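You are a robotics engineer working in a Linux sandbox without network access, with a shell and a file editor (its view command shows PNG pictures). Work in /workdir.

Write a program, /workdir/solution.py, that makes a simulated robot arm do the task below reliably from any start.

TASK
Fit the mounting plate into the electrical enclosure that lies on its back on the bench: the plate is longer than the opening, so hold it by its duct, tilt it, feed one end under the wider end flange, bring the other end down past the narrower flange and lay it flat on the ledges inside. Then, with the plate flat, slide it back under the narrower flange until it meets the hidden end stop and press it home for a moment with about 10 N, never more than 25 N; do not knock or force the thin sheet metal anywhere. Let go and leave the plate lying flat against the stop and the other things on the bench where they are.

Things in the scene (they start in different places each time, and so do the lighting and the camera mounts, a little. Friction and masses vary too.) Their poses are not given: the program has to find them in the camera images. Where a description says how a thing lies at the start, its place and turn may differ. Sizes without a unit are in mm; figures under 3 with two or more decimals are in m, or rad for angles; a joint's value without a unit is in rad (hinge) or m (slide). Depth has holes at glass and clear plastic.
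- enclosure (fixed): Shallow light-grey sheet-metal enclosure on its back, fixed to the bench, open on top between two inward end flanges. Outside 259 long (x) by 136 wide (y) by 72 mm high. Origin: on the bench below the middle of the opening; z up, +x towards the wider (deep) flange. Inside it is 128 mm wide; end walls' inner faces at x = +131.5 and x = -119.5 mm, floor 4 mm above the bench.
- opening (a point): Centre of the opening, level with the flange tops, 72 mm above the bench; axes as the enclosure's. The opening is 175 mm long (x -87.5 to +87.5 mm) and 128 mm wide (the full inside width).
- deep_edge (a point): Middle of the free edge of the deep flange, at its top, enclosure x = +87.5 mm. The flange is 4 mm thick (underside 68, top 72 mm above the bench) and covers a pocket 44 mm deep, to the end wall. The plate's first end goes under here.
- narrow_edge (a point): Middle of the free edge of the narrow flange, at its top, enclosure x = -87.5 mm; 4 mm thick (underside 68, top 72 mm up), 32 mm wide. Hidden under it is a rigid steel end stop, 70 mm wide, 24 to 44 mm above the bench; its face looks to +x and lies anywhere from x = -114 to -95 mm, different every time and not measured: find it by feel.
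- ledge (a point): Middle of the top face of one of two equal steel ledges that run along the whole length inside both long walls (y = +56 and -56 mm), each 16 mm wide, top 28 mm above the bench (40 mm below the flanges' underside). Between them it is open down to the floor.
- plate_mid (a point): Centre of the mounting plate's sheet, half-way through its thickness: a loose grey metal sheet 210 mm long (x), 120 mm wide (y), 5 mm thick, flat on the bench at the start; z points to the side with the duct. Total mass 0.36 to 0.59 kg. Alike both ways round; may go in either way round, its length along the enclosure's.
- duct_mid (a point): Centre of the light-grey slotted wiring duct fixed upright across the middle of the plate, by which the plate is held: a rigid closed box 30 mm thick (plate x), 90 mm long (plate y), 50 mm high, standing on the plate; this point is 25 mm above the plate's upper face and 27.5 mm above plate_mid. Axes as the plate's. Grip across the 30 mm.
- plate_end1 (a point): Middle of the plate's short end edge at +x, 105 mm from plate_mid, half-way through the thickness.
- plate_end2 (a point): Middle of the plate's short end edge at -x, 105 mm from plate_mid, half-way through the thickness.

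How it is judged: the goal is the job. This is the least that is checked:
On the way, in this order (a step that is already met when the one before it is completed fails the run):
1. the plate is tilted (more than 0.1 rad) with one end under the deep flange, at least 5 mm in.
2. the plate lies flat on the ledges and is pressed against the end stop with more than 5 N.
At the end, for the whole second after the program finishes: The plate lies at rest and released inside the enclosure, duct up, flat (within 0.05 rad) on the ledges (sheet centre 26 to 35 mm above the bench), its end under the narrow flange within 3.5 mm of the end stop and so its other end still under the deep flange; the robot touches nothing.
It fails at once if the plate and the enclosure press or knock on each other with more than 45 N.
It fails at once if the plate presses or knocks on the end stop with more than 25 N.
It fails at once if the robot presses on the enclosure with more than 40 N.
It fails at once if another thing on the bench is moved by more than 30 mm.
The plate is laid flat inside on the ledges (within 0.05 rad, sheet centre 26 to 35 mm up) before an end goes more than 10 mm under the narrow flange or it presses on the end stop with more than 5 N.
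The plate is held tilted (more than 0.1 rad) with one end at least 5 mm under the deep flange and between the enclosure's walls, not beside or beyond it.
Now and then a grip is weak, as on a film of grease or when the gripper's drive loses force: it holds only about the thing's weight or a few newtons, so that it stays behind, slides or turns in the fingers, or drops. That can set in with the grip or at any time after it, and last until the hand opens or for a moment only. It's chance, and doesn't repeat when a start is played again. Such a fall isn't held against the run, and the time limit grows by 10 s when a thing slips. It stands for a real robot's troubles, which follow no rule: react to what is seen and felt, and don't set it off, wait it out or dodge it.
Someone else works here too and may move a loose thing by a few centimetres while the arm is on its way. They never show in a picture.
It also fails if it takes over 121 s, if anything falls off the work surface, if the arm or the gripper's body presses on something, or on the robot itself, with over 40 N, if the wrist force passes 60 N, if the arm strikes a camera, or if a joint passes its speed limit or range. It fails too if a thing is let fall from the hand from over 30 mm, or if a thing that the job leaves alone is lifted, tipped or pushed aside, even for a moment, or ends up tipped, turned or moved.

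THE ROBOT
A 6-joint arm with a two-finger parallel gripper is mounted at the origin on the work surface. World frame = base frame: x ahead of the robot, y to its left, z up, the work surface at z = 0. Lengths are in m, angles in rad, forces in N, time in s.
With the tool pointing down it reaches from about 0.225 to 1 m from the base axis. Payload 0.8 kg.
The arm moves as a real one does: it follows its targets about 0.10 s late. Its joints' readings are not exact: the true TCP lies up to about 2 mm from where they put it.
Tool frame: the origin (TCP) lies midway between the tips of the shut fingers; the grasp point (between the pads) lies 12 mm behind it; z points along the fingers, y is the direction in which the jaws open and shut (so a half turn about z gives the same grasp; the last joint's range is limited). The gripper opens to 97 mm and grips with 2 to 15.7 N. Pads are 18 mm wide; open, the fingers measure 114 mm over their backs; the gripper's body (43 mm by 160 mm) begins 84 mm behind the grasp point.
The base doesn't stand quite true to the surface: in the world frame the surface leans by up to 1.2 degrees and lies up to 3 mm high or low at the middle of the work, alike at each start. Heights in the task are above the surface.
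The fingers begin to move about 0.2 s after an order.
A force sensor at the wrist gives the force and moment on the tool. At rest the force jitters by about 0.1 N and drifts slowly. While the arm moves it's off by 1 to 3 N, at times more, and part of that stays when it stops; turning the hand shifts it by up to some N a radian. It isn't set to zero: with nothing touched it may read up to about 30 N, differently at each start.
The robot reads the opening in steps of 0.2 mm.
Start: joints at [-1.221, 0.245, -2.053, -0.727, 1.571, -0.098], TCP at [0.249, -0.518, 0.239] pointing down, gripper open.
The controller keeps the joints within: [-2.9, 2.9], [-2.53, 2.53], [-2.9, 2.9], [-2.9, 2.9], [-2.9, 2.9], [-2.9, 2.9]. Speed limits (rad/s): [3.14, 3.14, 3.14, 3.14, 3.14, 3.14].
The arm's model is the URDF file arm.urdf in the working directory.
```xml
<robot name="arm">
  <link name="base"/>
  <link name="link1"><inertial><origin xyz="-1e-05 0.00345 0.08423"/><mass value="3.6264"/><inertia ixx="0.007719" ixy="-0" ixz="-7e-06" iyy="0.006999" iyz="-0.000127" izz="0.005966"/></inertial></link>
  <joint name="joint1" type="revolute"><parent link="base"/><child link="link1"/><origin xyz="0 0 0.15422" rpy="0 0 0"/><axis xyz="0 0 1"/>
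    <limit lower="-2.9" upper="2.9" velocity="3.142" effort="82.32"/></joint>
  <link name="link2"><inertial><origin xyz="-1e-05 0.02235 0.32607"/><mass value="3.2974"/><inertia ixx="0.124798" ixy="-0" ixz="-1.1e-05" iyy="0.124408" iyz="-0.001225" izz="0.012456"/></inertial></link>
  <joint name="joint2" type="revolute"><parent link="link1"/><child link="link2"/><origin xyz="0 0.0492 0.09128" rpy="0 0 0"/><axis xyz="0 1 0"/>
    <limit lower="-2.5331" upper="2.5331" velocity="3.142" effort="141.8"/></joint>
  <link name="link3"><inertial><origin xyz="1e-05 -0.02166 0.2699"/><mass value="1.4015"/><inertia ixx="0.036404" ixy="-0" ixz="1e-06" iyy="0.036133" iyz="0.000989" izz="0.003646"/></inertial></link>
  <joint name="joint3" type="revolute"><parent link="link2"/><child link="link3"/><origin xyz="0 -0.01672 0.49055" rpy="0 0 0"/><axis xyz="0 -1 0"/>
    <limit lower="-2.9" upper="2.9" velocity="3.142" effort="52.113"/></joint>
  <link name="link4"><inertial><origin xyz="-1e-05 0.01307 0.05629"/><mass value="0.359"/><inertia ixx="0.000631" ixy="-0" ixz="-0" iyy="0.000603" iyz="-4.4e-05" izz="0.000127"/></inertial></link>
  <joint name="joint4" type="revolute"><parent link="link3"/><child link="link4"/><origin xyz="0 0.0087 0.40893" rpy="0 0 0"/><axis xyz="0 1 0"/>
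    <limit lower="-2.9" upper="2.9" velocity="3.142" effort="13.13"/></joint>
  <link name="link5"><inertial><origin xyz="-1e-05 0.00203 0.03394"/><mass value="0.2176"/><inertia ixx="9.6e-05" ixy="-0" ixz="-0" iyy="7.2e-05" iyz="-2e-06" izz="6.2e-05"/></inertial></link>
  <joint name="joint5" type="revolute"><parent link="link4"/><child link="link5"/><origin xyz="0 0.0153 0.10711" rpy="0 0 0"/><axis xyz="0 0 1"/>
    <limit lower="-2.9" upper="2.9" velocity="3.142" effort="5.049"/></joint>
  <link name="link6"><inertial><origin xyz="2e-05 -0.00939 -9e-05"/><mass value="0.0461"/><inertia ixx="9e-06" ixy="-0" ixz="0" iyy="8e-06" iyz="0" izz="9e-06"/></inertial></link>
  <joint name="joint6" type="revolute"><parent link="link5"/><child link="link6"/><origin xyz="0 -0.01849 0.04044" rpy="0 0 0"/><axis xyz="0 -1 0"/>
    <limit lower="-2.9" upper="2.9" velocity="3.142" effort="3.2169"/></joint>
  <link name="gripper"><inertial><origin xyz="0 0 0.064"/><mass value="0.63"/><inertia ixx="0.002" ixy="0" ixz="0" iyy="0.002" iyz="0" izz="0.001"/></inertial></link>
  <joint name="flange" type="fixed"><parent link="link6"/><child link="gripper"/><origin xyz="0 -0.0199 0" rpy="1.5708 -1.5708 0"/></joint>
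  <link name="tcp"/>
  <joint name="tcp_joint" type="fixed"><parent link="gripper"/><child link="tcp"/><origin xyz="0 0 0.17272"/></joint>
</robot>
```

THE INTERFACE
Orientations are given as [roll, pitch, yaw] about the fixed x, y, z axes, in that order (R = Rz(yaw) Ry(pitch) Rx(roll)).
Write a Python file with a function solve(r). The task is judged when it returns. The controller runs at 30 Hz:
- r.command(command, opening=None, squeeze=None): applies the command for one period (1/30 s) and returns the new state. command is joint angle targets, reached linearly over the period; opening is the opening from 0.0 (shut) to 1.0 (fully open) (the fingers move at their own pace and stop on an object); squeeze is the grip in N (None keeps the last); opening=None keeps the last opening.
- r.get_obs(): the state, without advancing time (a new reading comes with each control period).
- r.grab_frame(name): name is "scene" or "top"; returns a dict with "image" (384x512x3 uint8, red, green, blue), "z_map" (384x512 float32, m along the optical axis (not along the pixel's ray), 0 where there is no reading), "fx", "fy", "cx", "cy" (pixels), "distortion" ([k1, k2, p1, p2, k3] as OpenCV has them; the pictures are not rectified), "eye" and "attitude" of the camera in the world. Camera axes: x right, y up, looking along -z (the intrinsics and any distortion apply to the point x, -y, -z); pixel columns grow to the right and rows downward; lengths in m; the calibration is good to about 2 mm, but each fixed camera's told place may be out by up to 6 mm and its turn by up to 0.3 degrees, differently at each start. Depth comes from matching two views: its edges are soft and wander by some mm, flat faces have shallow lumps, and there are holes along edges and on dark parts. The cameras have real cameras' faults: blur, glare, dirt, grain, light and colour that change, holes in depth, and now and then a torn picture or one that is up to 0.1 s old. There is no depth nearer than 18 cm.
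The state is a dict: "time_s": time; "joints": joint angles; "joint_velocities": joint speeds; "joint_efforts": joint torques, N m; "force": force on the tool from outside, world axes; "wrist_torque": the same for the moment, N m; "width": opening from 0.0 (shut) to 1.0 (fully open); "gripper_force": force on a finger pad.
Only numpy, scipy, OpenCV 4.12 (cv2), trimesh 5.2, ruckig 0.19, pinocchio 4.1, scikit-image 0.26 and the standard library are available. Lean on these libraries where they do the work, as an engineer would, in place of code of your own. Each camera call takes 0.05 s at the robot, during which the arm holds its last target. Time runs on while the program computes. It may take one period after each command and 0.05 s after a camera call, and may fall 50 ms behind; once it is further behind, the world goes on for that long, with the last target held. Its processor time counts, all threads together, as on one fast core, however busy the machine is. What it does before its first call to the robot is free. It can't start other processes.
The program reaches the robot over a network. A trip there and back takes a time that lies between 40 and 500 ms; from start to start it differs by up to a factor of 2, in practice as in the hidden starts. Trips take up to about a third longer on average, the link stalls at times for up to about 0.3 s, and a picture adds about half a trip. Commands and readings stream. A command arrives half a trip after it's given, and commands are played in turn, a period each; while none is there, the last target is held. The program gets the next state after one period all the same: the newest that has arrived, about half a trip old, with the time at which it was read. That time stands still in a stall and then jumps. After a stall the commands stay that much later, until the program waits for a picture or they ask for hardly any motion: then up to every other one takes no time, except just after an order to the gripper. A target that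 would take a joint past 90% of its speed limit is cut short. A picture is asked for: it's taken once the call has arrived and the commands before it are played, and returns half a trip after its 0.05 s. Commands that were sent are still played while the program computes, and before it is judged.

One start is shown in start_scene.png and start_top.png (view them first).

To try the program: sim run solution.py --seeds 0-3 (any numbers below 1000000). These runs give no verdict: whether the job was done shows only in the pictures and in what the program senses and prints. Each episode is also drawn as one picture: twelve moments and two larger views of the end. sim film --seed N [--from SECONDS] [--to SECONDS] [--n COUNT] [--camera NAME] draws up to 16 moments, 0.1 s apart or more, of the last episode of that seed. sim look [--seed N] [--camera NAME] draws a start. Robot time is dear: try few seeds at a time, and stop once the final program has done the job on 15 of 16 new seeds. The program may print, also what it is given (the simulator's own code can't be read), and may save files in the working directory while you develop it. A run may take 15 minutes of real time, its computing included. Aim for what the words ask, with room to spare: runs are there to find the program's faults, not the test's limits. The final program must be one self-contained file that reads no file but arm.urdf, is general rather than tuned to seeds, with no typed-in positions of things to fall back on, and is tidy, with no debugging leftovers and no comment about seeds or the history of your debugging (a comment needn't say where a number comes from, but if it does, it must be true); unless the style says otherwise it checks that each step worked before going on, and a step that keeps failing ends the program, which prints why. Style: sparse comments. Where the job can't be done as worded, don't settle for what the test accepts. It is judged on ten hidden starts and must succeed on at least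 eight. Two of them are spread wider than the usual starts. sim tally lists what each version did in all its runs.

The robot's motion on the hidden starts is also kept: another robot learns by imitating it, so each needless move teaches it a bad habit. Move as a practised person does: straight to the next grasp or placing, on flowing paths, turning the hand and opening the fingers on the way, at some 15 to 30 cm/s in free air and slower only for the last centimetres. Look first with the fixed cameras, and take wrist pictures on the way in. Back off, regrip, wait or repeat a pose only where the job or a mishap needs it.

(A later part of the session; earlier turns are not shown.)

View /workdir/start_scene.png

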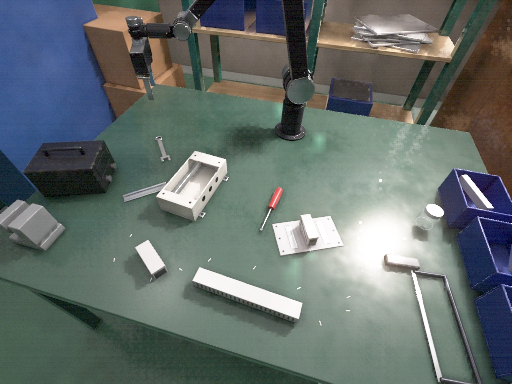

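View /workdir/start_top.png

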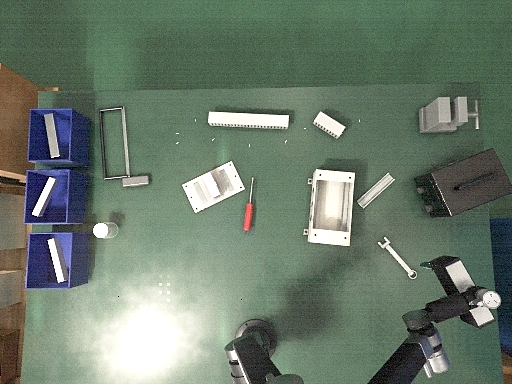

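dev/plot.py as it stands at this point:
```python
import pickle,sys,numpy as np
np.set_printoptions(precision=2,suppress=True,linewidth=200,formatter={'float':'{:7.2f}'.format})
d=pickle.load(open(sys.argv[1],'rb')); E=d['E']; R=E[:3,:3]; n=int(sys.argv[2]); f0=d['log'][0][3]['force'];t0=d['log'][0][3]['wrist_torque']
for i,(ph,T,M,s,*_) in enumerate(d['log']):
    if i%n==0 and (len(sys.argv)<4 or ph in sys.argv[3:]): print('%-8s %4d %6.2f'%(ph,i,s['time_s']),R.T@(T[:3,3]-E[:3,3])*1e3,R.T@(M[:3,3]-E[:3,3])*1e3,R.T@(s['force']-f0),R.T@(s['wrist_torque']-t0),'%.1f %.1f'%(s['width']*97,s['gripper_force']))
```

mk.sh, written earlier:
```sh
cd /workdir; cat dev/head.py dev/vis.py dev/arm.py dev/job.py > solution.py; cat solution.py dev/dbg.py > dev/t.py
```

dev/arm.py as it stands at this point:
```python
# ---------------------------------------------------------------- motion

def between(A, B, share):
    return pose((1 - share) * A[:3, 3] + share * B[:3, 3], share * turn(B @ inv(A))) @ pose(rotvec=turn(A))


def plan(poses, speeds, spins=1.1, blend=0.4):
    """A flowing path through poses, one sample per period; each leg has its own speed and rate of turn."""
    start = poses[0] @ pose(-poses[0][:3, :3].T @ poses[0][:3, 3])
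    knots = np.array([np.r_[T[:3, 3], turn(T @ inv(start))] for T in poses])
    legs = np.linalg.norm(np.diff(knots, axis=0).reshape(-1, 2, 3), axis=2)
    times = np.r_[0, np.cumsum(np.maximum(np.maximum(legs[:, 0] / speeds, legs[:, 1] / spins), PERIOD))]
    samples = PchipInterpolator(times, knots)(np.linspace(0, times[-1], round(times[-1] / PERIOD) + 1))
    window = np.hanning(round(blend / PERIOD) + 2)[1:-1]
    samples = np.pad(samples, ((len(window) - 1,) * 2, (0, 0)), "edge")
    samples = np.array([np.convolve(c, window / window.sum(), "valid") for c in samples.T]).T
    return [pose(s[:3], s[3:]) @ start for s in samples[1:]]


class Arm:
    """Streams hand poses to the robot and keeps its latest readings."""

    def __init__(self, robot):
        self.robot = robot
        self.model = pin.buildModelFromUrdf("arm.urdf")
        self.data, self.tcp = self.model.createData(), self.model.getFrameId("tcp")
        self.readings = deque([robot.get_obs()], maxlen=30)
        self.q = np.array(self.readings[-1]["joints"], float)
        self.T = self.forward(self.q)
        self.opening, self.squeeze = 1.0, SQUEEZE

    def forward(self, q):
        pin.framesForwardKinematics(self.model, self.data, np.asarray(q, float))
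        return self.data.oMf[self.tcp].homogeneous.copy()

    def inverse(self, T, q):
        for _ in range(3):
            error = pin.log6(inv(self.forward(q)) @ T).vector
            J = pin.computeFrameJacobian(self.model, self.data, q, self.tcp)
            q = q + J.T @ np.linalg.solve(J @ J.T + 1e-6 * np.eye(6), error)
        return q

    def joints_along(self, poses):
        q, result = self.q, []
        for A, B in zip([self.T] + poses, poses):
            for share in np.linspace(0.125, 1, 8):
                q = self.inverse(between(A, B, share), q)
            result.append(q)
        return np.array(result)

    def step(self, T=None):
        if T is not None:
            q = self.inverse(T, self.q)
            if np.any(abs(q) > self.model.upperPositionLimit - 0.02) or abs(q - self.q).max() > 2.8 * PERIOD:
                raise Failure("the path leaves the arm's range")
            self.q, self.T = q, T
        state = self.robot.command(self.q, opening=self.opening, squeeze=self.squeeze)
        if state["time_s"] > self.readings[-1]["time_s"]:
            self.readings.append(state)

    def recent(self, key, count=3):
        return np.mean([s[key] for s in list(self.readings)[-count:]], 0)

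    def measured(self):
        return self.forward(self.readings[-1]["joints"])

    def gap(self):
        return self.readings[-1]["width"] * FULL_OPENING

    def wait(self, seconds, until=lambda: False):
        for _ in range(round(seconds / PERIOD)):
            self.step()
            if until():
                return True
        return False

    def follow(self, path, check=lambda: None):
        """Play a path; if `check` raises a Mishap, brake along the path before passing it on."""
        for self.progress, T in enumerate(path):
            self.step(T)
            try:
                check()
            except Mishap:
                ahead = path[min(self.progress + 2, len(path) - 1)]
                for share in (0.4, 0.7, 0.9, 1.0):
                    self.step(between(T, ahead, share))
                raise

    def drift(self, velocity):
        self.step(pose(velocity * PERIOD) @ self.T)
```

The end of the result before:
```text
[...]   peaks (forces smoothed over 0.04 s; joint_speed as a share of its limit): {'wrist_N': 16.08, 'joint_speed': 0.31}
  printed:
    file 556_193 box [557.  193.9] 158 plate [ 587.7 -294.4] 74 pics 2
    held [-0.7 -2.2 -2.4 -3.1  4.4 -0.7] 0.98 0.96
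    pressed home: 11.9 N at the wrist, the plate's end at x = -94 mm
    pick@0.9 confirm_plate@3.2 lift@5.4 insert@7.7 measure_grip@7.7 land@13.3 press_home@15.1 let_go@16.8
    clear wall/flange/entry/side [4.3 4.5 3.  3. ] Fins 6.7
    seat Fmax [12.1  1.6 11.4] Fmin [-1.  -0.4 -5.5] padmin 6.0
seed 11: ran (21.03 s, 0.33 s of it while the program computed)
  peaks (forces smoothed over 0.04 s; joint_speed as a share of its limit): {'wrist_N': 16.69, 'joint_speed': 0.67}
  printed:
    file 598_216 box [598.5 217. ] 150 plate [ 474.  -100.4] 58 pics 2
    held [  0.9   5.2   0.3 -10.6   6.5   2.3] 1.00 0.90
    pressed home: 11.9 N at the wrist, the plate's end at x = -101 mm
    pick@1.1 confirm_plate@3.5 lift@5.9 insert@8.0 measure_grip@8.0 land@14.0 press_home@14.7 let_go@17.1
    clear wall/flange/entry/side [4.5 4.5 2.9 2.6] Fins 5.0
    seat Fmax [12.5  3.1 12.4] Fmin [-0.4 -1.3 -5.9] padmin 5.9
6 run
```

```bash
cd /workdir; python dev/plot.py data/r_500_267.pkl 3 insert land press_home let_go | tail -75; python - <<'E'
import pickle,numpy as np,glob
for f in ['598_216','500_267','507_98']:
    d=pickle.load(open(f'data/r_{f}.pkl','rb')); V=np.array([abs(l[3]['joint_velocities']) for l in d['log']])
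    i,j=np.unravel_index(V.argmax(),V.shape); print(f,d['log'][i][0],i,j,V[i-6:i+6,j].round(2))
E
```

View /workdir/pics/film_12_9.png

```text
insert    294  12.48 [ -21.76   -2.17  105.92] [ -30.99    0.75  132.03] [   1.51   -1.26   -5.05] [  -0.25   -0.13   -0.22] 30.1 15.7
insert    297  12.57 [ -19.01   -2.17  100.62] [ -29.24    0.06  125.86] [   0.53   -0.76   -5.78] [  -0.29   -0.19   -0.21] 30.1 15.7
insert    300  12.72 [ -15.56   -2.18   96.06] [ -25.84   -1.49  115.79] [   0.25   -0.37   -6.40] [  -0.32   -0.19   -0.20] 30.1 15.7
insert    303  12.80 [ -11.13   -2.18   92.05] [ -24.01   -1.70  110.76] [   1.60   -0.77   -5.89] [  -0.30   -0.19   -0.21] 30.1 15.7
insert    306  12.92 [  -5.89   -2.18   88.49] [ -21.03   -1.88  104.04] [   1.27   -0.62   -4.95] [  -0.29   -0.19   -0.21] 30.1 15.7
insert    309  13.00 [  -0.41   -2.18   85.50] [ -18.49   -1.99   99.69] [   0.55   -0.72   -5.02] [  -0.30   -0.18   -0.21] 30.1 15.7
insert    312  13.11 [   4.89   -2.18   83.18] [ -14.47   -2.07   94.88] [   1.38   -0.39   -5.38] [  -0.30   -0.18   -0.21] 30.1 15.7
insert    315  13.21 [  10.07   -2.18   81.39] [  -9.80   -2.08   91.06] [   2.24    0.62   -5.17] [  -0.30   -0.18   -0.21] 30.1 15.7
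insert    318  13.31 [  15.09   -2.18   79.91] [  -4.40   -2.11   87.65] [   1.31    0.27   -5.30] [  -0.30   -0.19   -0.21] 30.1 15.7
insert    321  13.41 [  19.23   -2.18   78.73] [   1.11   -2.13   84.82] [   1.94   -0.98   -5.59] [  -0.30   -0.20   -0.21] 30.1 15.7
insert    324  13.52 [  21.70   -2.17   77.80] [   6.83   -2.11   82.51] [   0.47   -0.71   -5.18] [  -0.31   -0.19   -0.21] 30.1 15.7
insert    327  13.59 [  22.63   -2.17   76.83] [  10.68   -2.07   81.27] [   0.92   -0.98   -6.27] [  -0.30   -0.19   -0.21] 30.1 15.7
insert    330  13.70 [  22.84   -2.17   75.59] [  15.98   -2.09   79.72] [   0.81   -0.98   -5.69] [  -0.30   -0.21   -0.21] 30.1 15.7
insert    333  13.81 [  23.04   -2.17   74.18] [  19.94   -2.24   78.52] [   1.18   -0.60   -5.52] [  -0.30   -0.21   -0.21] 30.1 15.7
insert    336  13.91 [  23.56   -2.17   72.70] [  21.71   -2.26   77.78] [   1.49   -0.45   -5.26] [  -0.30   -0.21   -0.21] 30.1 15.7
insert    339  14.02 [  24.34   -2.18   71.16] [  23.49   -1.76   76.74] [   1.57   -1.05   -4.46] [  -0.30   -0.16   -0.21] 30.1 15.7
insert    342  14.10 [  25.06   -2.18   69.57] [  25.84   -2.17   74.66] [   1.55   -1.34   -4.98] [  -0.25   -0.20   -0.22] 30.1 15.7
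insert    345  14.21 [  25.35   -2.17   68.01] [  27.14   -3.53   72.21] [   1.69   -0.75   -5.35] [  -0.34   -0.17   -0.20] 30.1 15.7
insert    348  14.29 [  25.19   -2.17   66.53] [  26.58   -3.10   71.42] [   1.39   -0.63   -5.71] [  -0.31   -0.10   -0.21] 30.1 15.7
insert    351  14.42 [  24.83   -2.17   65.09] [  25.97   -2.43   70.17] [   0.47   -0.50   -5.56] [  -0.30   -0.08   -0.21] 30.1 15.7
insert    354  14.50 [  24.44   -2.17   63.60] [  25.93   -2.42   68.98] [   1.05   -0.15   -6.11] [  -0.30   -0.08   -0.21] 30.1 15.7
insert    357  14.60 [  24.03   -2.17   61.96] [  25.75   -2.43   67.52] [   0.88   -0.25   -5.13] [  -0.30   -0.06   -0.21] 30.1 15.7
insert    360  14.72 [  23.54   -2.17   60.06] [  25.21   -2.37   65.90] [   1.05   -0.30   -5.29] [  -0.29   -0.03   -0.21] 30.1 15.7
insert    363  14.81 [  22.89   -2.17   57.85] [  24.74   -2.31   64.64] [   1.12   -0.13   -4.97] [  -0.30   -0.01   -0.21] 30.1 15.7
insert    366  14.90 [  22.05   -2.17   55.32] [  24.34   -2.28   63.27] [   0.97   -0.59   -4.57] [  -0.30    0.02   -0.21] 30.1 15.7
insert    369  15.00 [  21.05   -2.17   52.50] [  23.91   -2.25   61.58] [   0.16   -1.20   -4.99] [  -0.30    0.03   -0.21] 30.1 15.7
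insert    372  15.12 [  19.95   -2.17   49.42] [  23.30   -2.23   59.29] [   1.01   -1.16   -5.27] [  -0.31    0.07   -0.21] 30.1 15.7
insert    375  15.21 [  18.95   -2.17   46.52] [  22.64   -2.21   57.18] [   1.53   -0.67   -5.34] [  -0.31    0.09   -0.21] 30.1 15.7
insert    378  15.28 [  18.37   -2.17   44.82] [  22.07   -2.20   55.47] [   0.81   -0.51   -5.69] [  -0.30    0.10   -0.20] 30.1 15.7
insert    381  15.42 [  18.23   -2.17   44.39] [  20.61   -2.20   51.39] [   1.62   -0.38   -6.05] [  -0.31    0.15   -0.22] 30.1 15.7
land      384  15.50 [  18.23   -2.17   44.30] [  19.64   -2.21   48.83] [   1.72   -1.01   -5.59] [  -0.31    0.19   -0.21] 30.1 15.7
land      387  15.62 [  18.23   -2.17   43.71] [  18.43   -2.15   45.86] [   1.51   -0.92   -4.02] [  -0.27    0.13   -0.22] 30.1 15.7
land      390  15.72 [  18.23   -2.17   42.90] [  17.56   -1.76   45.09] [   1.60   -0.75   -2.49] [  -0.33    0.21   -0.21] 30.1 6.0
land      393  15.81 [  18.23   -2.17   42.09] [  17.33   -1.61   45.11] [   1.55   -1.08   -1.19] [  -0.40    0.31   -0.20] 30.1 6.0
land      396  15.91 [  18.23   -2.17   41.30] [  17.31   -1.53   45.09] [   1.57   -1.93    3.76] [  -0.56    0.26   -0.21] 30.1 6.0
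land      399  16.01 [  18.23   -2.17   40.89] [  17.10   -0.97   45.06] [   2.31   -2.96    9.18] [  -0.73    0.02   -0.22] 30.1 6.0
press_home  402  16.11 [  18.13   -2.17   40.88] [  16.77   -0.29   44.95] [   2.32   -3.30   10.65] [  -0.70   -0.06   -0.21] 30.1 6.0
press_home  405  16.21 [  17.23   -2.17   40.88] [  16.71   -0.00   44.41] [   2.89   -2.37   10.71] [  -0.63   -0.11   -0.22] 30.1 6.0
press_home  408  16.31 [  15.83   -2.17   40.88] [  16.71    0.16   43.86] [   2.89   -2.42   11.07] [  -0.57   -0.13   -0.22] 30.1 6.0
press_home  411  16.42 [  14.43   -2.17   40.88] [  16.71    0.20   43.66] [   3.29   -2.94   11.02] [  -0.65   -0.23   -0.22] 30.1 6.0
press_home  414  16.51 [  13.03   -2.17   40.88] [  16.27    0.46   43.65] [   3.61   -1.65    9.20] [  -0.47   -0.22   -0.22] 30.1 6.0
press_home  417  16.62 [  11.63   -2.17   40.88] [  14.90    0.80   43.65] [   3.09   -1.34    7.66] [  -0.42   -0.23   -0.24] 30.1 6.0
press_home  420  16.71 [  10.23   -2.17   40.88] [  13.65    0.93   43.64] [   3.20   -0.77    7.82] [  -0.37   -0.24   -0.23] 30.1 6.0
press_home  423  16.82 [   8.83   -2.17   40.88] [  12.13    0.99   43.64] [   3.30   -0.67    7.67] [  -0.37   -0.24   -0.24] 30.1 6.0
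press_home  426  16.92 [   7.43   -2.17   40.88] [  10.74    1.00   43.64] [   3.58   -0.29    7.01] [  -0.35   -0.24   -0.23] 30.1 6.0
press_home  429  16.99 [   6.03   -2.17   40.88] [   9.69    1.01   43.64] [   3.60   -0.14    7.31] [  -0.35   -0.24   -0.23] 30.1 6.0
press_home  432  17.09 [   4.63   -2.17   40.88] [   8.32    1.01   43.64] [   3.28   -0.25    7.44] [  -0.35   -0.24   -0.24] 30.1 6.0
press_home  435  17.20 [   3.23   -2.17   40.88] [   6.90    1.01   43.63] [   3.51   -0.64    7.73] [  -0.35   -0.24   -0.24] 30.1 6.0
press_home  438  17.32 [   1.83   -2.17   40.88] [   5.40    1.00   43.63] [   3.45   -0.08    7.20] [  -0.34   -0.23   -0.23] 30.1 6.0
press_home  441  17.41 [   0.43   -2.17   40.88] [   4.41    1.00   43.63] [   3.32   -0.06    7.80] [  -0.35   -0.24   -0.24] 30.1 6.0
press_home  444  17.51 [  -0.97   -2.17   40.88] [   3.07    0.98   43.62] [   3.41   -0.40    7.55] [  -0.34   -0.24   -0.23] 30.1 6.0
press_home  447  17.61 [  -2.37   -2.17   40.88] [   1.66    0.99   43.63] [   3.20   -0.32    7.72] [  -0.34   -0.24   -0.23] 30.1 6.0
press_home  450  17.72 [  -3.77   -2.17   40.88] [   1.02    1.03   43.53] [   7.79   -2.15   11.76] [  -0.58   -1.01   -0.23] 30.1 6.0
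press_home  453  17.81 [  -4.87   -2.17   40.88] [   1.03    1.09   43.30] [  10.18   -1.89   11.82] [  -0.50   -1.43   -0.22] 30.1 6.0
press_home  456  17.92 [  -5.37   -2.17   40.88] [   1.04    1.15   42.76] [  12.69   -1.13   10.99] [  -0.39   -1.87   -0.21] 30.1 6.0
press_home  459  18.01 [  -5.87   -2.17   40.88] [   0.69    1.18   42.40] [  13.20   -0.68   10.85] [  -0.36   -2.02   -0.21] 30.8 6.0
press_home  462  18.12 [  -6.04   -2.17   40.88] [  -0.52    1.18   42.34] [  13.53   -1.15   11.07] [  -0.44   -2.02   -0.22] 33.5 5.9
press_home  465  18.22 [  -6.04   -2.17   40.88] [  -1.23    1.19   42.34] [  13.00   -1.64   11.37] [  -0.43   -2.04   -0.22] 34.9 5.9
press_home  468  18.31 [  -6.04   -2.17   40.88] [  -1.68    1.18   42.33] [  12.99   -1.76   11.46] [  -0.43   -2.05   -0.22] 35.6 5.9
press_home  471  18.41 [  -6.04   -2.17   40.88] [  -2.04    1.18   42.32] [  12.99   -1.49   11.15] [  -0.44   -2.05   -0.23] 36.3 5.9
let_go    474  18.51 [  -6.04   -2.17   40.88] [  -2.10    1.18   42.33] [  13.12   -1.55   11.22] [  -0.44   -2.05   -0.22] 36.6 5.9
let_go    477  18.60 [  -6.04   -2.17   40.88] [  -2.10    1.18   42.33] [  12.95   -1.45   11.26] [  -0.44   -2.05   -0.22] 36.6 5.9
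let_go    480  18.71 [  -6.04   -2.17   40.88] [  -2.11    1.19   42.33] [  13.11   -1.41   11.24] [  -0.43   -2.05   -0.21] 36.6 5.9
let_go    483  18.82 [  -4.62   -2.17   40.88] [  -2.10    1.19   42.33] [  13.13   -1.52   11.26] [  -0.43   -2.05   -0.22] 36.6 5.9
let_go    486  18.90 [  -0.21   -2.17   40.88] [  -4.39    0.29   42.27] [   0.20   -1.72    0.61] [  -0.31    0.28   -0.21] 41.6 0.0
let_go    489  18.99 [   1.21   -2.17   40.88] [  -5.85   -0.68   41.72] [   1.31   -0.99   -0.00] [  -0.30    0.26   -0.21] 53.8 0.0
let_go    492  19.10 [   1.21   -2.17   41.22] [  -6.07   -0.94   41.57] [   1.44   -0.36   -0.03] [  -0.29    0.24   -0.21] 68.9 0.0
let_go    495  19.20 [   1.19   -2.12   45.70] [  -5.16   -1.42   41.29] [   2.05   -0.37    0.54] [  -0.28    0.26   -0.21] 72.2 0.0
let_go    498  19.31 [   1.14   -1.98   58.62] [  -2.15   -2.84   40.00] [   0.71   -0.61    0.79] [  -0.30    0.23   -0.21] 72.7 0.0
let_go    501  19.41 [   1.07   -1.77   77.54] [  -0.64   -3.15   39.47] [   1.00   -0.51   -0.22] [  -0.29    0.24   -0.21] 72.7 0.0
let_go    504  19.52 [   0.99   -1.54   97.54] [   0.78   -3.36   43.58] [   0.57   -0.29   -1.08] [  -0.29    0.24   -0.21] 72.7 0.0
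let_go    507  19.58 [   0.91   -1.32  117.20] [   1.41   -3.40   51.67] [   1.64    0.97   -0.79] [  -0.28    0.25   -0.21] 72.7 0.0
let_go    510  19.71 [   0.85   -1.15  132.72] [   2.83   -4.57   73.78] [   1.00   -0.32   -0.90] [  -0.28    0.24   -0.21] 72.7 0.0
let_go    513  19.82 [   0.82   -1.07  139.80] [   3.95   -5.80   94.70] [  -0.15   -2.08    0.68] [  -0.29    0.24   -0.21] 72.7 0.0
let_go    516  19.91 [   0.82   -1.06  140.87] [   3.63   -5.30  112.77] [   1.02   -0.44    0.29] [  -0.28    0.25   -0.21] 72.7 0.0
598_216 lift 189 5 [1.88 1.77 1.81 1.87 1.95 2.07 2.1  2.09 2.03 1.91 1.82 1.59]
500_267 lift 232 5 [1.6  1.62 1.66 1.69 1.72 1.74 1.75 1.72 1.63 1.5  1.4  1.19]
507_98 measure_grip 171 5 [0.96 1.13 1.13 1.13 1.3  1.45 1.6  1.59 1.44 1.27 1.04 0.8 ]
```

```text
The path /workdir/pics/film_12_9.png does not exist. Please provide a valid path.
```

```bash
cd /workdir; sed -i 's/def plan(poses, speeds, spins=1.1/def plan(poses, speeds, spins=1.0/' dev/arm.py; sh dev/mk.sh; cat > dev/fault.sh <<'E'
# seed phase tick duration
cd /workdir; cat dev/t.py - > dev/f_$1.py <<F
def FAULT(s,o,q):
    if s.active is None and s.phase=='$2' and s.n>=$3: s.active=$4; print('FAULT at',s.r.get_obs()['time_s'])
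    if s.active and o>0: s.active=0
    if s.active: s.active-=1; return ${5:-o},2.0
    return o,q
F
sim run dev/f_$1.py --seeds $1
E
sh dev/fault.sh 6 lift 1 999; sh dev/fault.sh 7 measure_grip 1 5;  sh dev/fault.sh 8 insert 22 999 0.4; sh dev/fault.sh 10 insert 65 999; sh dev/fault.sh 11 press_home 5 999; ls -t pics | head
```

```text
seed 6: ran (26.92 s, 0.32 s of it while the program computed)
  peaks (forces smoothed over 0.04 s; joint_speed as a share of its limit): {'wrist_N': 16.32, 'joint_speed': 0.49}
  printed:
    file 507_98 box [507.5  98.3] 172 plate [ 522.9 -128.7] 20 pics 2
    FAULT at 5.8
    6.7 s: the plate has slipped in the fingers
    found True [-42.  222.6   2.9  -3.6   4.1 496.4]
    held [ 0.5  1.  -0.2 23.6  4.3 -3.1] 1.00 0.94
    pressed home: 12.2 N at the wrist, the plate's end at x = -111 mm
    pick@0.9 confirm_plate@3.5 lift@5.8 recover@6.7 let_go@7.2 pick@9.6 lift@11.8 insert@13.2 measure_grip@13.2 land@19.1 press_home@20.0 let_go@23.0
    clear wall/flange/entry/side [4.1 4.5 3.8 2.3] Fins 8.7
    seat Fmax [12.5  1.1 12.9] Fmin [-0.6 -0.8 -6.2] padmin 0.0
seed 6 drawn, picture: /workdir/pics/film_18_6.png
1 run
seed 7: ran (23.02 s, 0.38 s of it while the program computed)
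  peaks (forces smoothed over 0.04 s; joint_speed as a share of its limit): {'wrist_N': 17.17, 'joint_speed': 0.26}
  printed:
    file 469_259 box [ 470.  -259.6] 163 plate [461.9 277.4] 5 pics 2
    FAULT at 9.6
    held [ 0.7  2.3  0.3 13.4  5.6  0.1] 0.98 1.00
    pressed home: 11.8 N at the wrist, the plate's end at x = -105 mm
    pick@1.2 confirm_plate@4.9 lift@7.2 insert@9.6 measure_grip@9.6 land@15.9 press_home@16.7 let_go@19.1
    clear wall/flange/entry/side [4.6 4.5 3.6 2.3] Fins 12.9
    seat Fmax [12.3  0.7 13.2] Fmin [-0.7 -1.4 -5. ] padmin 6.0
seed 7 drawn, picture: /workdir/pics/film_19_7.png
1 run
seed 8: ran (28.82 s, 0.53 s of it while the program computed)
  peaks (forces smoothed over 0.04 s; joint_speed as a share of its limit): {'wrist_N': 17.0, 'joint_speed': 0.56}; upsets: ['plate was moved 16 mm at 2.8 s']
  printed:
    file 594_188 box [594.5 188.7] -162 plate [ 542.8 -287.3] 79 pics 2
    found True [ 183.4  427.3    2.7    0.9    3.1 1072.3]
    held [ -0.9   2.8   1.4 -13.3   3.8  -0.8] 0.96 0.91
    FAULT at 9.85
    10.5 s: the plate has slipped in the fingers
    found True [ -31.2   17.8   74.5  -13.2    8.5 -105.5]
    held [-0.4 -1.3  0.5 17.3 -3.6 -2.9] 1.00 0.91
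    pressed home: 11.8 N at the wrist, the plate's end at x = -103 mm
    pick@1.0 confirm_plate@3.1 lift@6.0 insert@8.2 measure_grip@8.2 recover@10.5 let_go@11.0 pick@13.1 lift@14.9 insert@16.4 measure_grip@16.4 land@22.2 press_home@23.0 let_go@25.1
    clear wall/flange/entry/side [5.4 4.5 3.6 1.6] Fins 6.5
    seat Fmax [13.   0.9 12.7] Fmin [-0.6 -0.6 -4.8] padmin 0.0
seed 8 drawn, picture: /workdir/pics/film_20_8.png
1 run
seed 10: ran (21.95 s, 0.35 s of it while the program computed)
  peaks (forces smoothed over 0.04 s; joint_speed as a share of its limit): {'wrist_N': 16.18, 'joint_speed': 0.31}
  printed:
    file 556_193 box [557.  193.9] 158 plate [ 587.7 -294.4] 74 pics 2
    held [-0.6 -1.8  0.6 12.   1.8 -0.1] 1.00 0.90
    FAULT at 10.85
    pressing failed (4.2 N, end at x = -94 mm): gripping afresh
    pressed home: 12.0 N at the wrist, the plate's end at x = -94 mm
    pick@0.9 confirm_plate@3.2 lift@5.3 insert@7.6 measure_grip@7.6 land@13.3 press_home@14.0 let_go@18.1
    clear wall/flange/entry/side [4.3 4.8 3.  2.4] Fins 10.2
    seat Fmax [12.6  3.6 11.4] Fmin [-1.3 -0.9 -2.5] padmin 0.0
seed 10 drawn, picture: /workdir/pics/film_21_10.png
1 run
seed 11: ran (24.1 s, 0.37 s of it while the program computed)
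  peaks (forces smoothed over 0.04 s; joint_speed as a share of its limit): {'wrist_N': 15.86, 'joint_speed': 0.62}
  printed:
    file 598_216 box [598.5 217. ] 150 plate [ 474.  -100.4] 58 pics 2
    held [  0.8   5.2   0.3 -11.    6.2   2.4] 0.98 0.92
    FAULT at 14.9
    pressing failed (4.3 N, end at x = -101 mm): gripping afresh
    pressed home: 11.9 N at the wrist, the plate's end at x = -101 mm
    pick@1.2 confirm_plate@3.5 lift@5.9 insert@8.1 measure_grip@8.1 land@14.1 press_home@14.8 let_go@20.0
    clear wall/flange/entry/side [4.5 4.4 2.9 2.6] Fins 5.0
    seat Fmax [14.1  3.9 10.5] Fmin [-1.3 -1.4 -6.2] padmin 0.0
seed 11 drawn, picture: /workdir/pics/film_22_11.png
1 run
film_22_11.png
film_21_10.png
film_20_8.png
film_19_7.png
film_18_6.png
film_17_11.png
film_17_10.png
film_17_9.png
film_17_8.png
film_17_7.png
```

View /workdir/pics/film_20_8.png

```bash
cd /workdir; sh dev/fault.sh 2 insert 40 999 0.4; sh dev/fault.sh 3 insert 78 999 0.4;  sh dev/fault.sh 4 insert 8 999 0.4; sh dev/fault.sh 9 insert 30 3;  sh dev/fault.sh 0 lift 35 4; sh dev/fault.sh 1 insert 125 999 0.4
```

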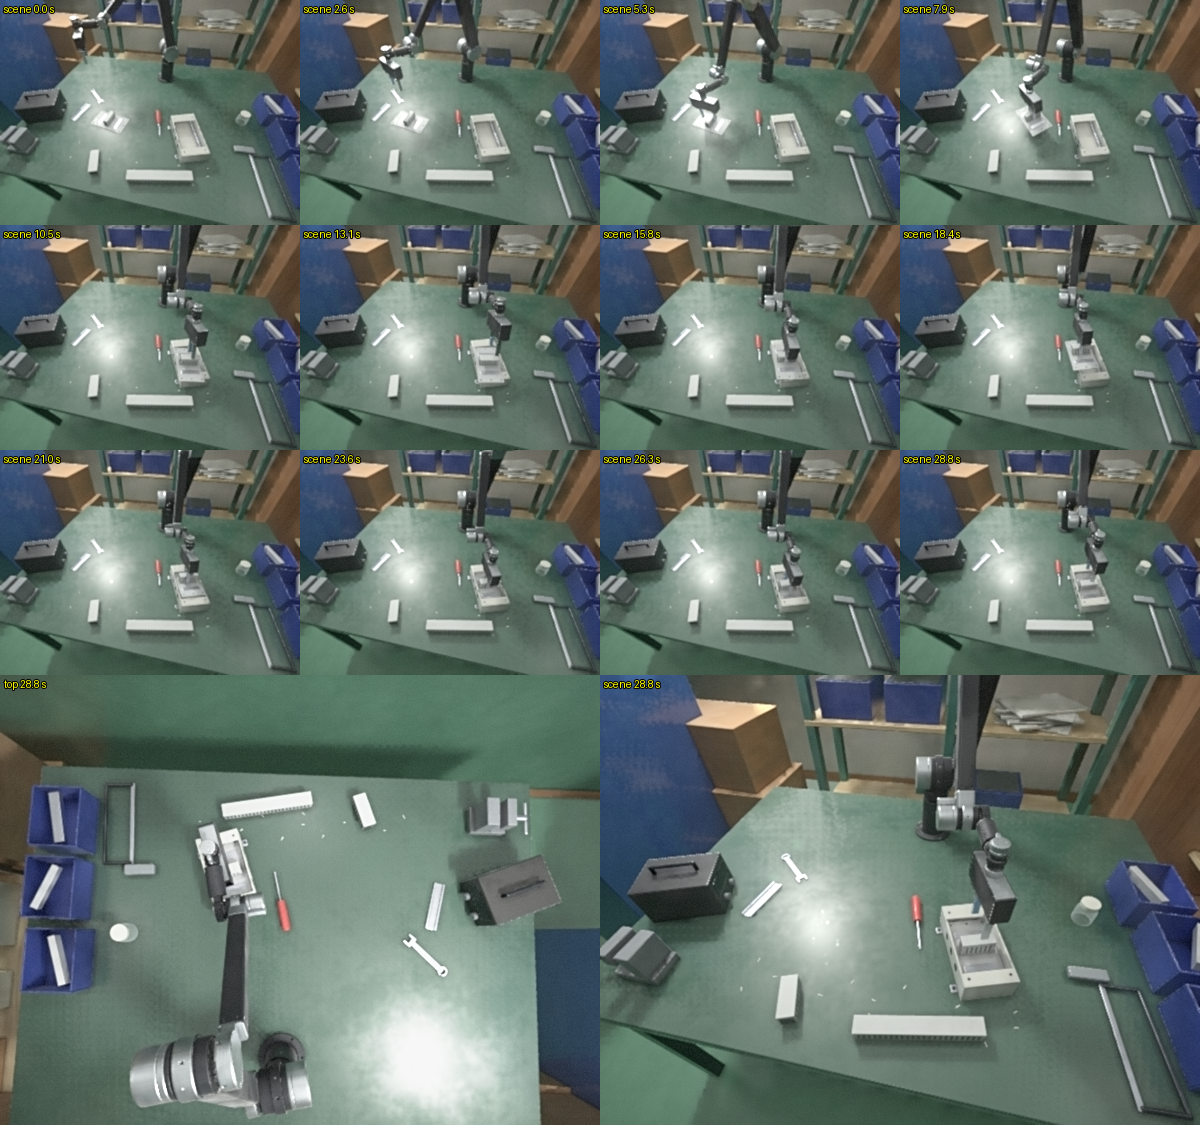

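```text
seed 2: stopped at 13.07 s: the force at the wrist passed 60 N (13.07 s, 0.39 s of it while the program computed)
  peaks (forces smoothed over 0.04 s; joint_speed as a share of its limit): {'wrist_N': 60.19, 'joint_speed': 0.24}; upsets: ['plate was moved 19 mm at 3.3 s']
  printed:
    file 495_263 box [495.9 263.5] 154 plate [ 623.7 -181.3] 96 pics 2
    found True [ -328.2   345.1     3.3    -1.2     5.2 -1015.5]
    held [ 0.4 -1.1  0.5  5.1 -1.1 -1.9] 0.96 0.96
    FAULT at 11.85
    12.7 s: the plate has slipped in the fingers
    pick@1.2 confirm_plate@3.8 lift@7.2 insert@9.2 measure_grip@9.2 recover@12.7
seed 2 drawn, picture: /workdir/pics/film_23_2.png
1 run
seed 3: ran (28.49 s, 0.55 s of it while the program computed)
  peaks (forces smoothed over 0.04 s; joint_speed as a share of its limit): {'wrist_N': 15.94, 'joint_speed': 0.2}; upsets: ['plate was moved 25 mm at 4.0 s']
  printed:
    file 559_253 box [ 559.  -253.3] -175 plate [559.2 246. ] 45 pics 2
    found True [ -33.8 -519.6    2.5    0.2    1.   690.5]
    held [-1.4  0.6  2.8  6.1  4.1  0.5] 0.98 0.93
    FAULT at 14.6583
    15.4 s: the plate has slipped in the fingers
    found True [23.2 -0.  31.1  0.   7.5 -0. ]
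    pressed home: 12.2 N at the wrist, the plate's end at x = -109 mm
    pick@1.2 confirm_plate@4.9 lift@8.3 insert@10.8 measure_grip@10.8 recover@15.4 let_go@15.9 pick@18.4 land@20.5 press_home@21.1 let_go@24.5
    clear wall/flange/entry/side [   3.7 1000.     3.3    3.3] Fins 9.7
    seat Fmax [12.4  2.7 12.3] Fmin [-0.6 -2.  -1.2] padmin 0.0
seed 3 drawn, picture: /workdir/pics/film_24_3.png
1 run
seed 4: ran (32.13 s, 0.54 s of it while the program computed)
  peaks (forces smoothed over 0.04 s; joint_speed as a share of its limit): {'wrist_N': 16.22, 'joint_speed': 0.31}
  printed:
    file 485_221 box [485.7 221.5] 153 plate [ 457.7 -191.6] 78 pics 2
    held [ 3.8 -2.9  0.6  9.4 -1.6 -0.1] 0.91 0.94
    FAULT at 9.7167
    10.3 s: the plate has slipped in the fingers
    found True [-61.5 126.5  18.1 248.   -2.9   3.2]
    held [ 3.4 -0.7 -1.   5.4 -0.8 -1.7] 0.96 0.89
    pressed home: 12.2 N at the wrist, the plate's end at x = -103 mm
    pick@1.4 confirm_plate@3.4 lift@6.0 insert@8.0 measure_grip@8.0 recover@10.3 let_go@10.9 pick@13.5 lift@16.4 insert@17.6 measure_grip@17.6 land@23.8 press_home@25.6 let_go@27.9
    clear wall/flange/entry/side [4.9 4.5 2.5 2.1] Fins 3.5
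    seat Fmax [12.7  2.1 11.3] Fmin [-0.7 -1.1 -6.5] padmin 0.0
seed 4 drawn, picture: /workdir/pics/film_25_4.png
1 run
seed 9: ran (42.25 s, 0.41 s of it while the program computed)
  peaks (forces smoothed over 0.04 s; joint_speed as a share of its limit): {'wrist_N': 34.39, 'joint_speed': 0.57}; upsets: ['plate was moved 22 mm at 4.0 s']
  printed:
    file 500_267 box [ 500.1 -267.8] -163 plate [529.2 246.4] 132 pics 2
    found True [ -159.6  -477.3     2.9     1.4    -0.7 -1147.1]
    held [ -1.3   0.8  -1.4 -35.4   4.9  -2.2] 0.90 0.98
    FAULT at 11.6917
    unexpected contact on the way in: backing out
    held [  0.7   2.3 -18.2  -1.6 -12.2   4.6] 0.91 0.93
    20.9 s: the plate has shifted in the fingers
    found True [ -162.8  -479.1     2.7    -0.6     1.2 -1154.4]
    held [-1.   2.3  1.4 10.6  5.  -0.9] 0.93 0.90
    pressed home: 11.8 N at the wrist, the plate's end at x = -105 mm
    pick@0.9 confirm_plate@4.5 lift@7.4 insert@9.7 measure_grip@9.7 measure_grip@16.8 put_back@17.8 recover@20.9 let_go@23.6 pick@25.8 lift@27.7 insert@30.1 measure_grip@30.1 land@35.7 press_home@36.3 let_go@38.7
    clear wall/flange/entry/side [5.4 4.5 2.7 0.6] Fins 39.5
    seat Fmax [12.1  0.5 11.8] Fmin [-0.3 -2.5 -6. ] padmin 2.0
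seed 9 drawn, picture: /workdir/pics/film_26_9.png
1 run
seed 0: ran (33.83 s, 0.38 s of it while the program computed)
  peaks (forces smoothed over 0.04 s; joint_speed as a share of its limit): {'wrist_N': 16.79, 'joint_speed': 0.4}
  printed:
    file 557_174 box [557.1 174.1] 149 plate [ 516.7 -178.7] 131 pics 2
    FAULT at 7.225
    held [ -0.6   0.6 -23.5  25.3   3.2   0.6] 1.00 0.94
    11.1 s: the plate has shifted in the fingers
    found True [-146.7  324.8    2.7   -0.8   -1.7 -330.7]
    held [-0.2 -1.  -0.   1.7 -0.9  2.6] 0.98 0.87
    pressed home: 12.2 N at the wrist, the plate's end at x = -95 mm
    pick@1.2 confirm_plate@3.5 lift@6.1 insert@7.7 measure_grip@7.7 put_back@9.1 recover@11.1 let_go@14.1 pick@16.8 lift@18.9 insert@20.4 measure_grip@20.4 land@26.4 press_home@27.5 let_go@29.5
    clear wall/flange/entry/side [4.6 4.5 3.  2.5] Fins 5.3
    seat Fmax [12.4  2.4 13.1] Fmin [-0.3 -0.5 -5.7] padmin 2.0
seed 0 drawn, picture: /workdir/pics/film_27_0.png
1 run
seed 1: ran (40.97 s, 0.62 s of it while the program computed)
  peaks (forces smoothed over 0.04 s; joint_speed as a share of its limit): {'wrist_N': 17.14, 'joint_speed': 0.39}
  printed:
    file 542_162 box [ 542.7 -163. ] -152 plate [578.7 185.3] 100 pics 2
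    held [  0.7  -1.9  -0.2 -13.3   4.1   1.2] 1.00 0.96
    FAULT at 14.7417
    15.9 s: the plate has slipped in the fingers
    found True [ 19.4  -3.   31.4   2.3   5.1 131.1]
    pressing failed (2.5 N, end at x = -85 mm): gripping afresh
    pressing failed (0.3 N, end at x = -84 mm): gripping afresh
    pressing failed (-1.8 N, end at x = -83 mm): gripping afresh
    27.4 s: the plate cannot be pressed home
    found True [22.6  0.  31.2 -0.  -0.1  0. ]
    pressed home: 12.3 N at the wrist, the plate's end at x = -114 mm
    pick@1.3 confirm_plate@4.8 lift@7.3 insert@9.2 measure_grip@9.2 land@15.2 recover@15.9 let_go@16.4 pick@18.9 land@20.9 press_home@21.5 recover@27.4 let_go@27.9 pick@30.5 land@32.4 press_home@33.1 let_go@36.9
    clear wall/flange/entry/side [ -0.3   4.4   2.1 -12.3] Fins 13.9
    seat Fmax [12.8  1.9 13.6] Fmin [-3.8 -3.  -1.8] padmin 0.0
seed 1 drawn, picture: /workdir/pics/film_28_1.png
1 run
```

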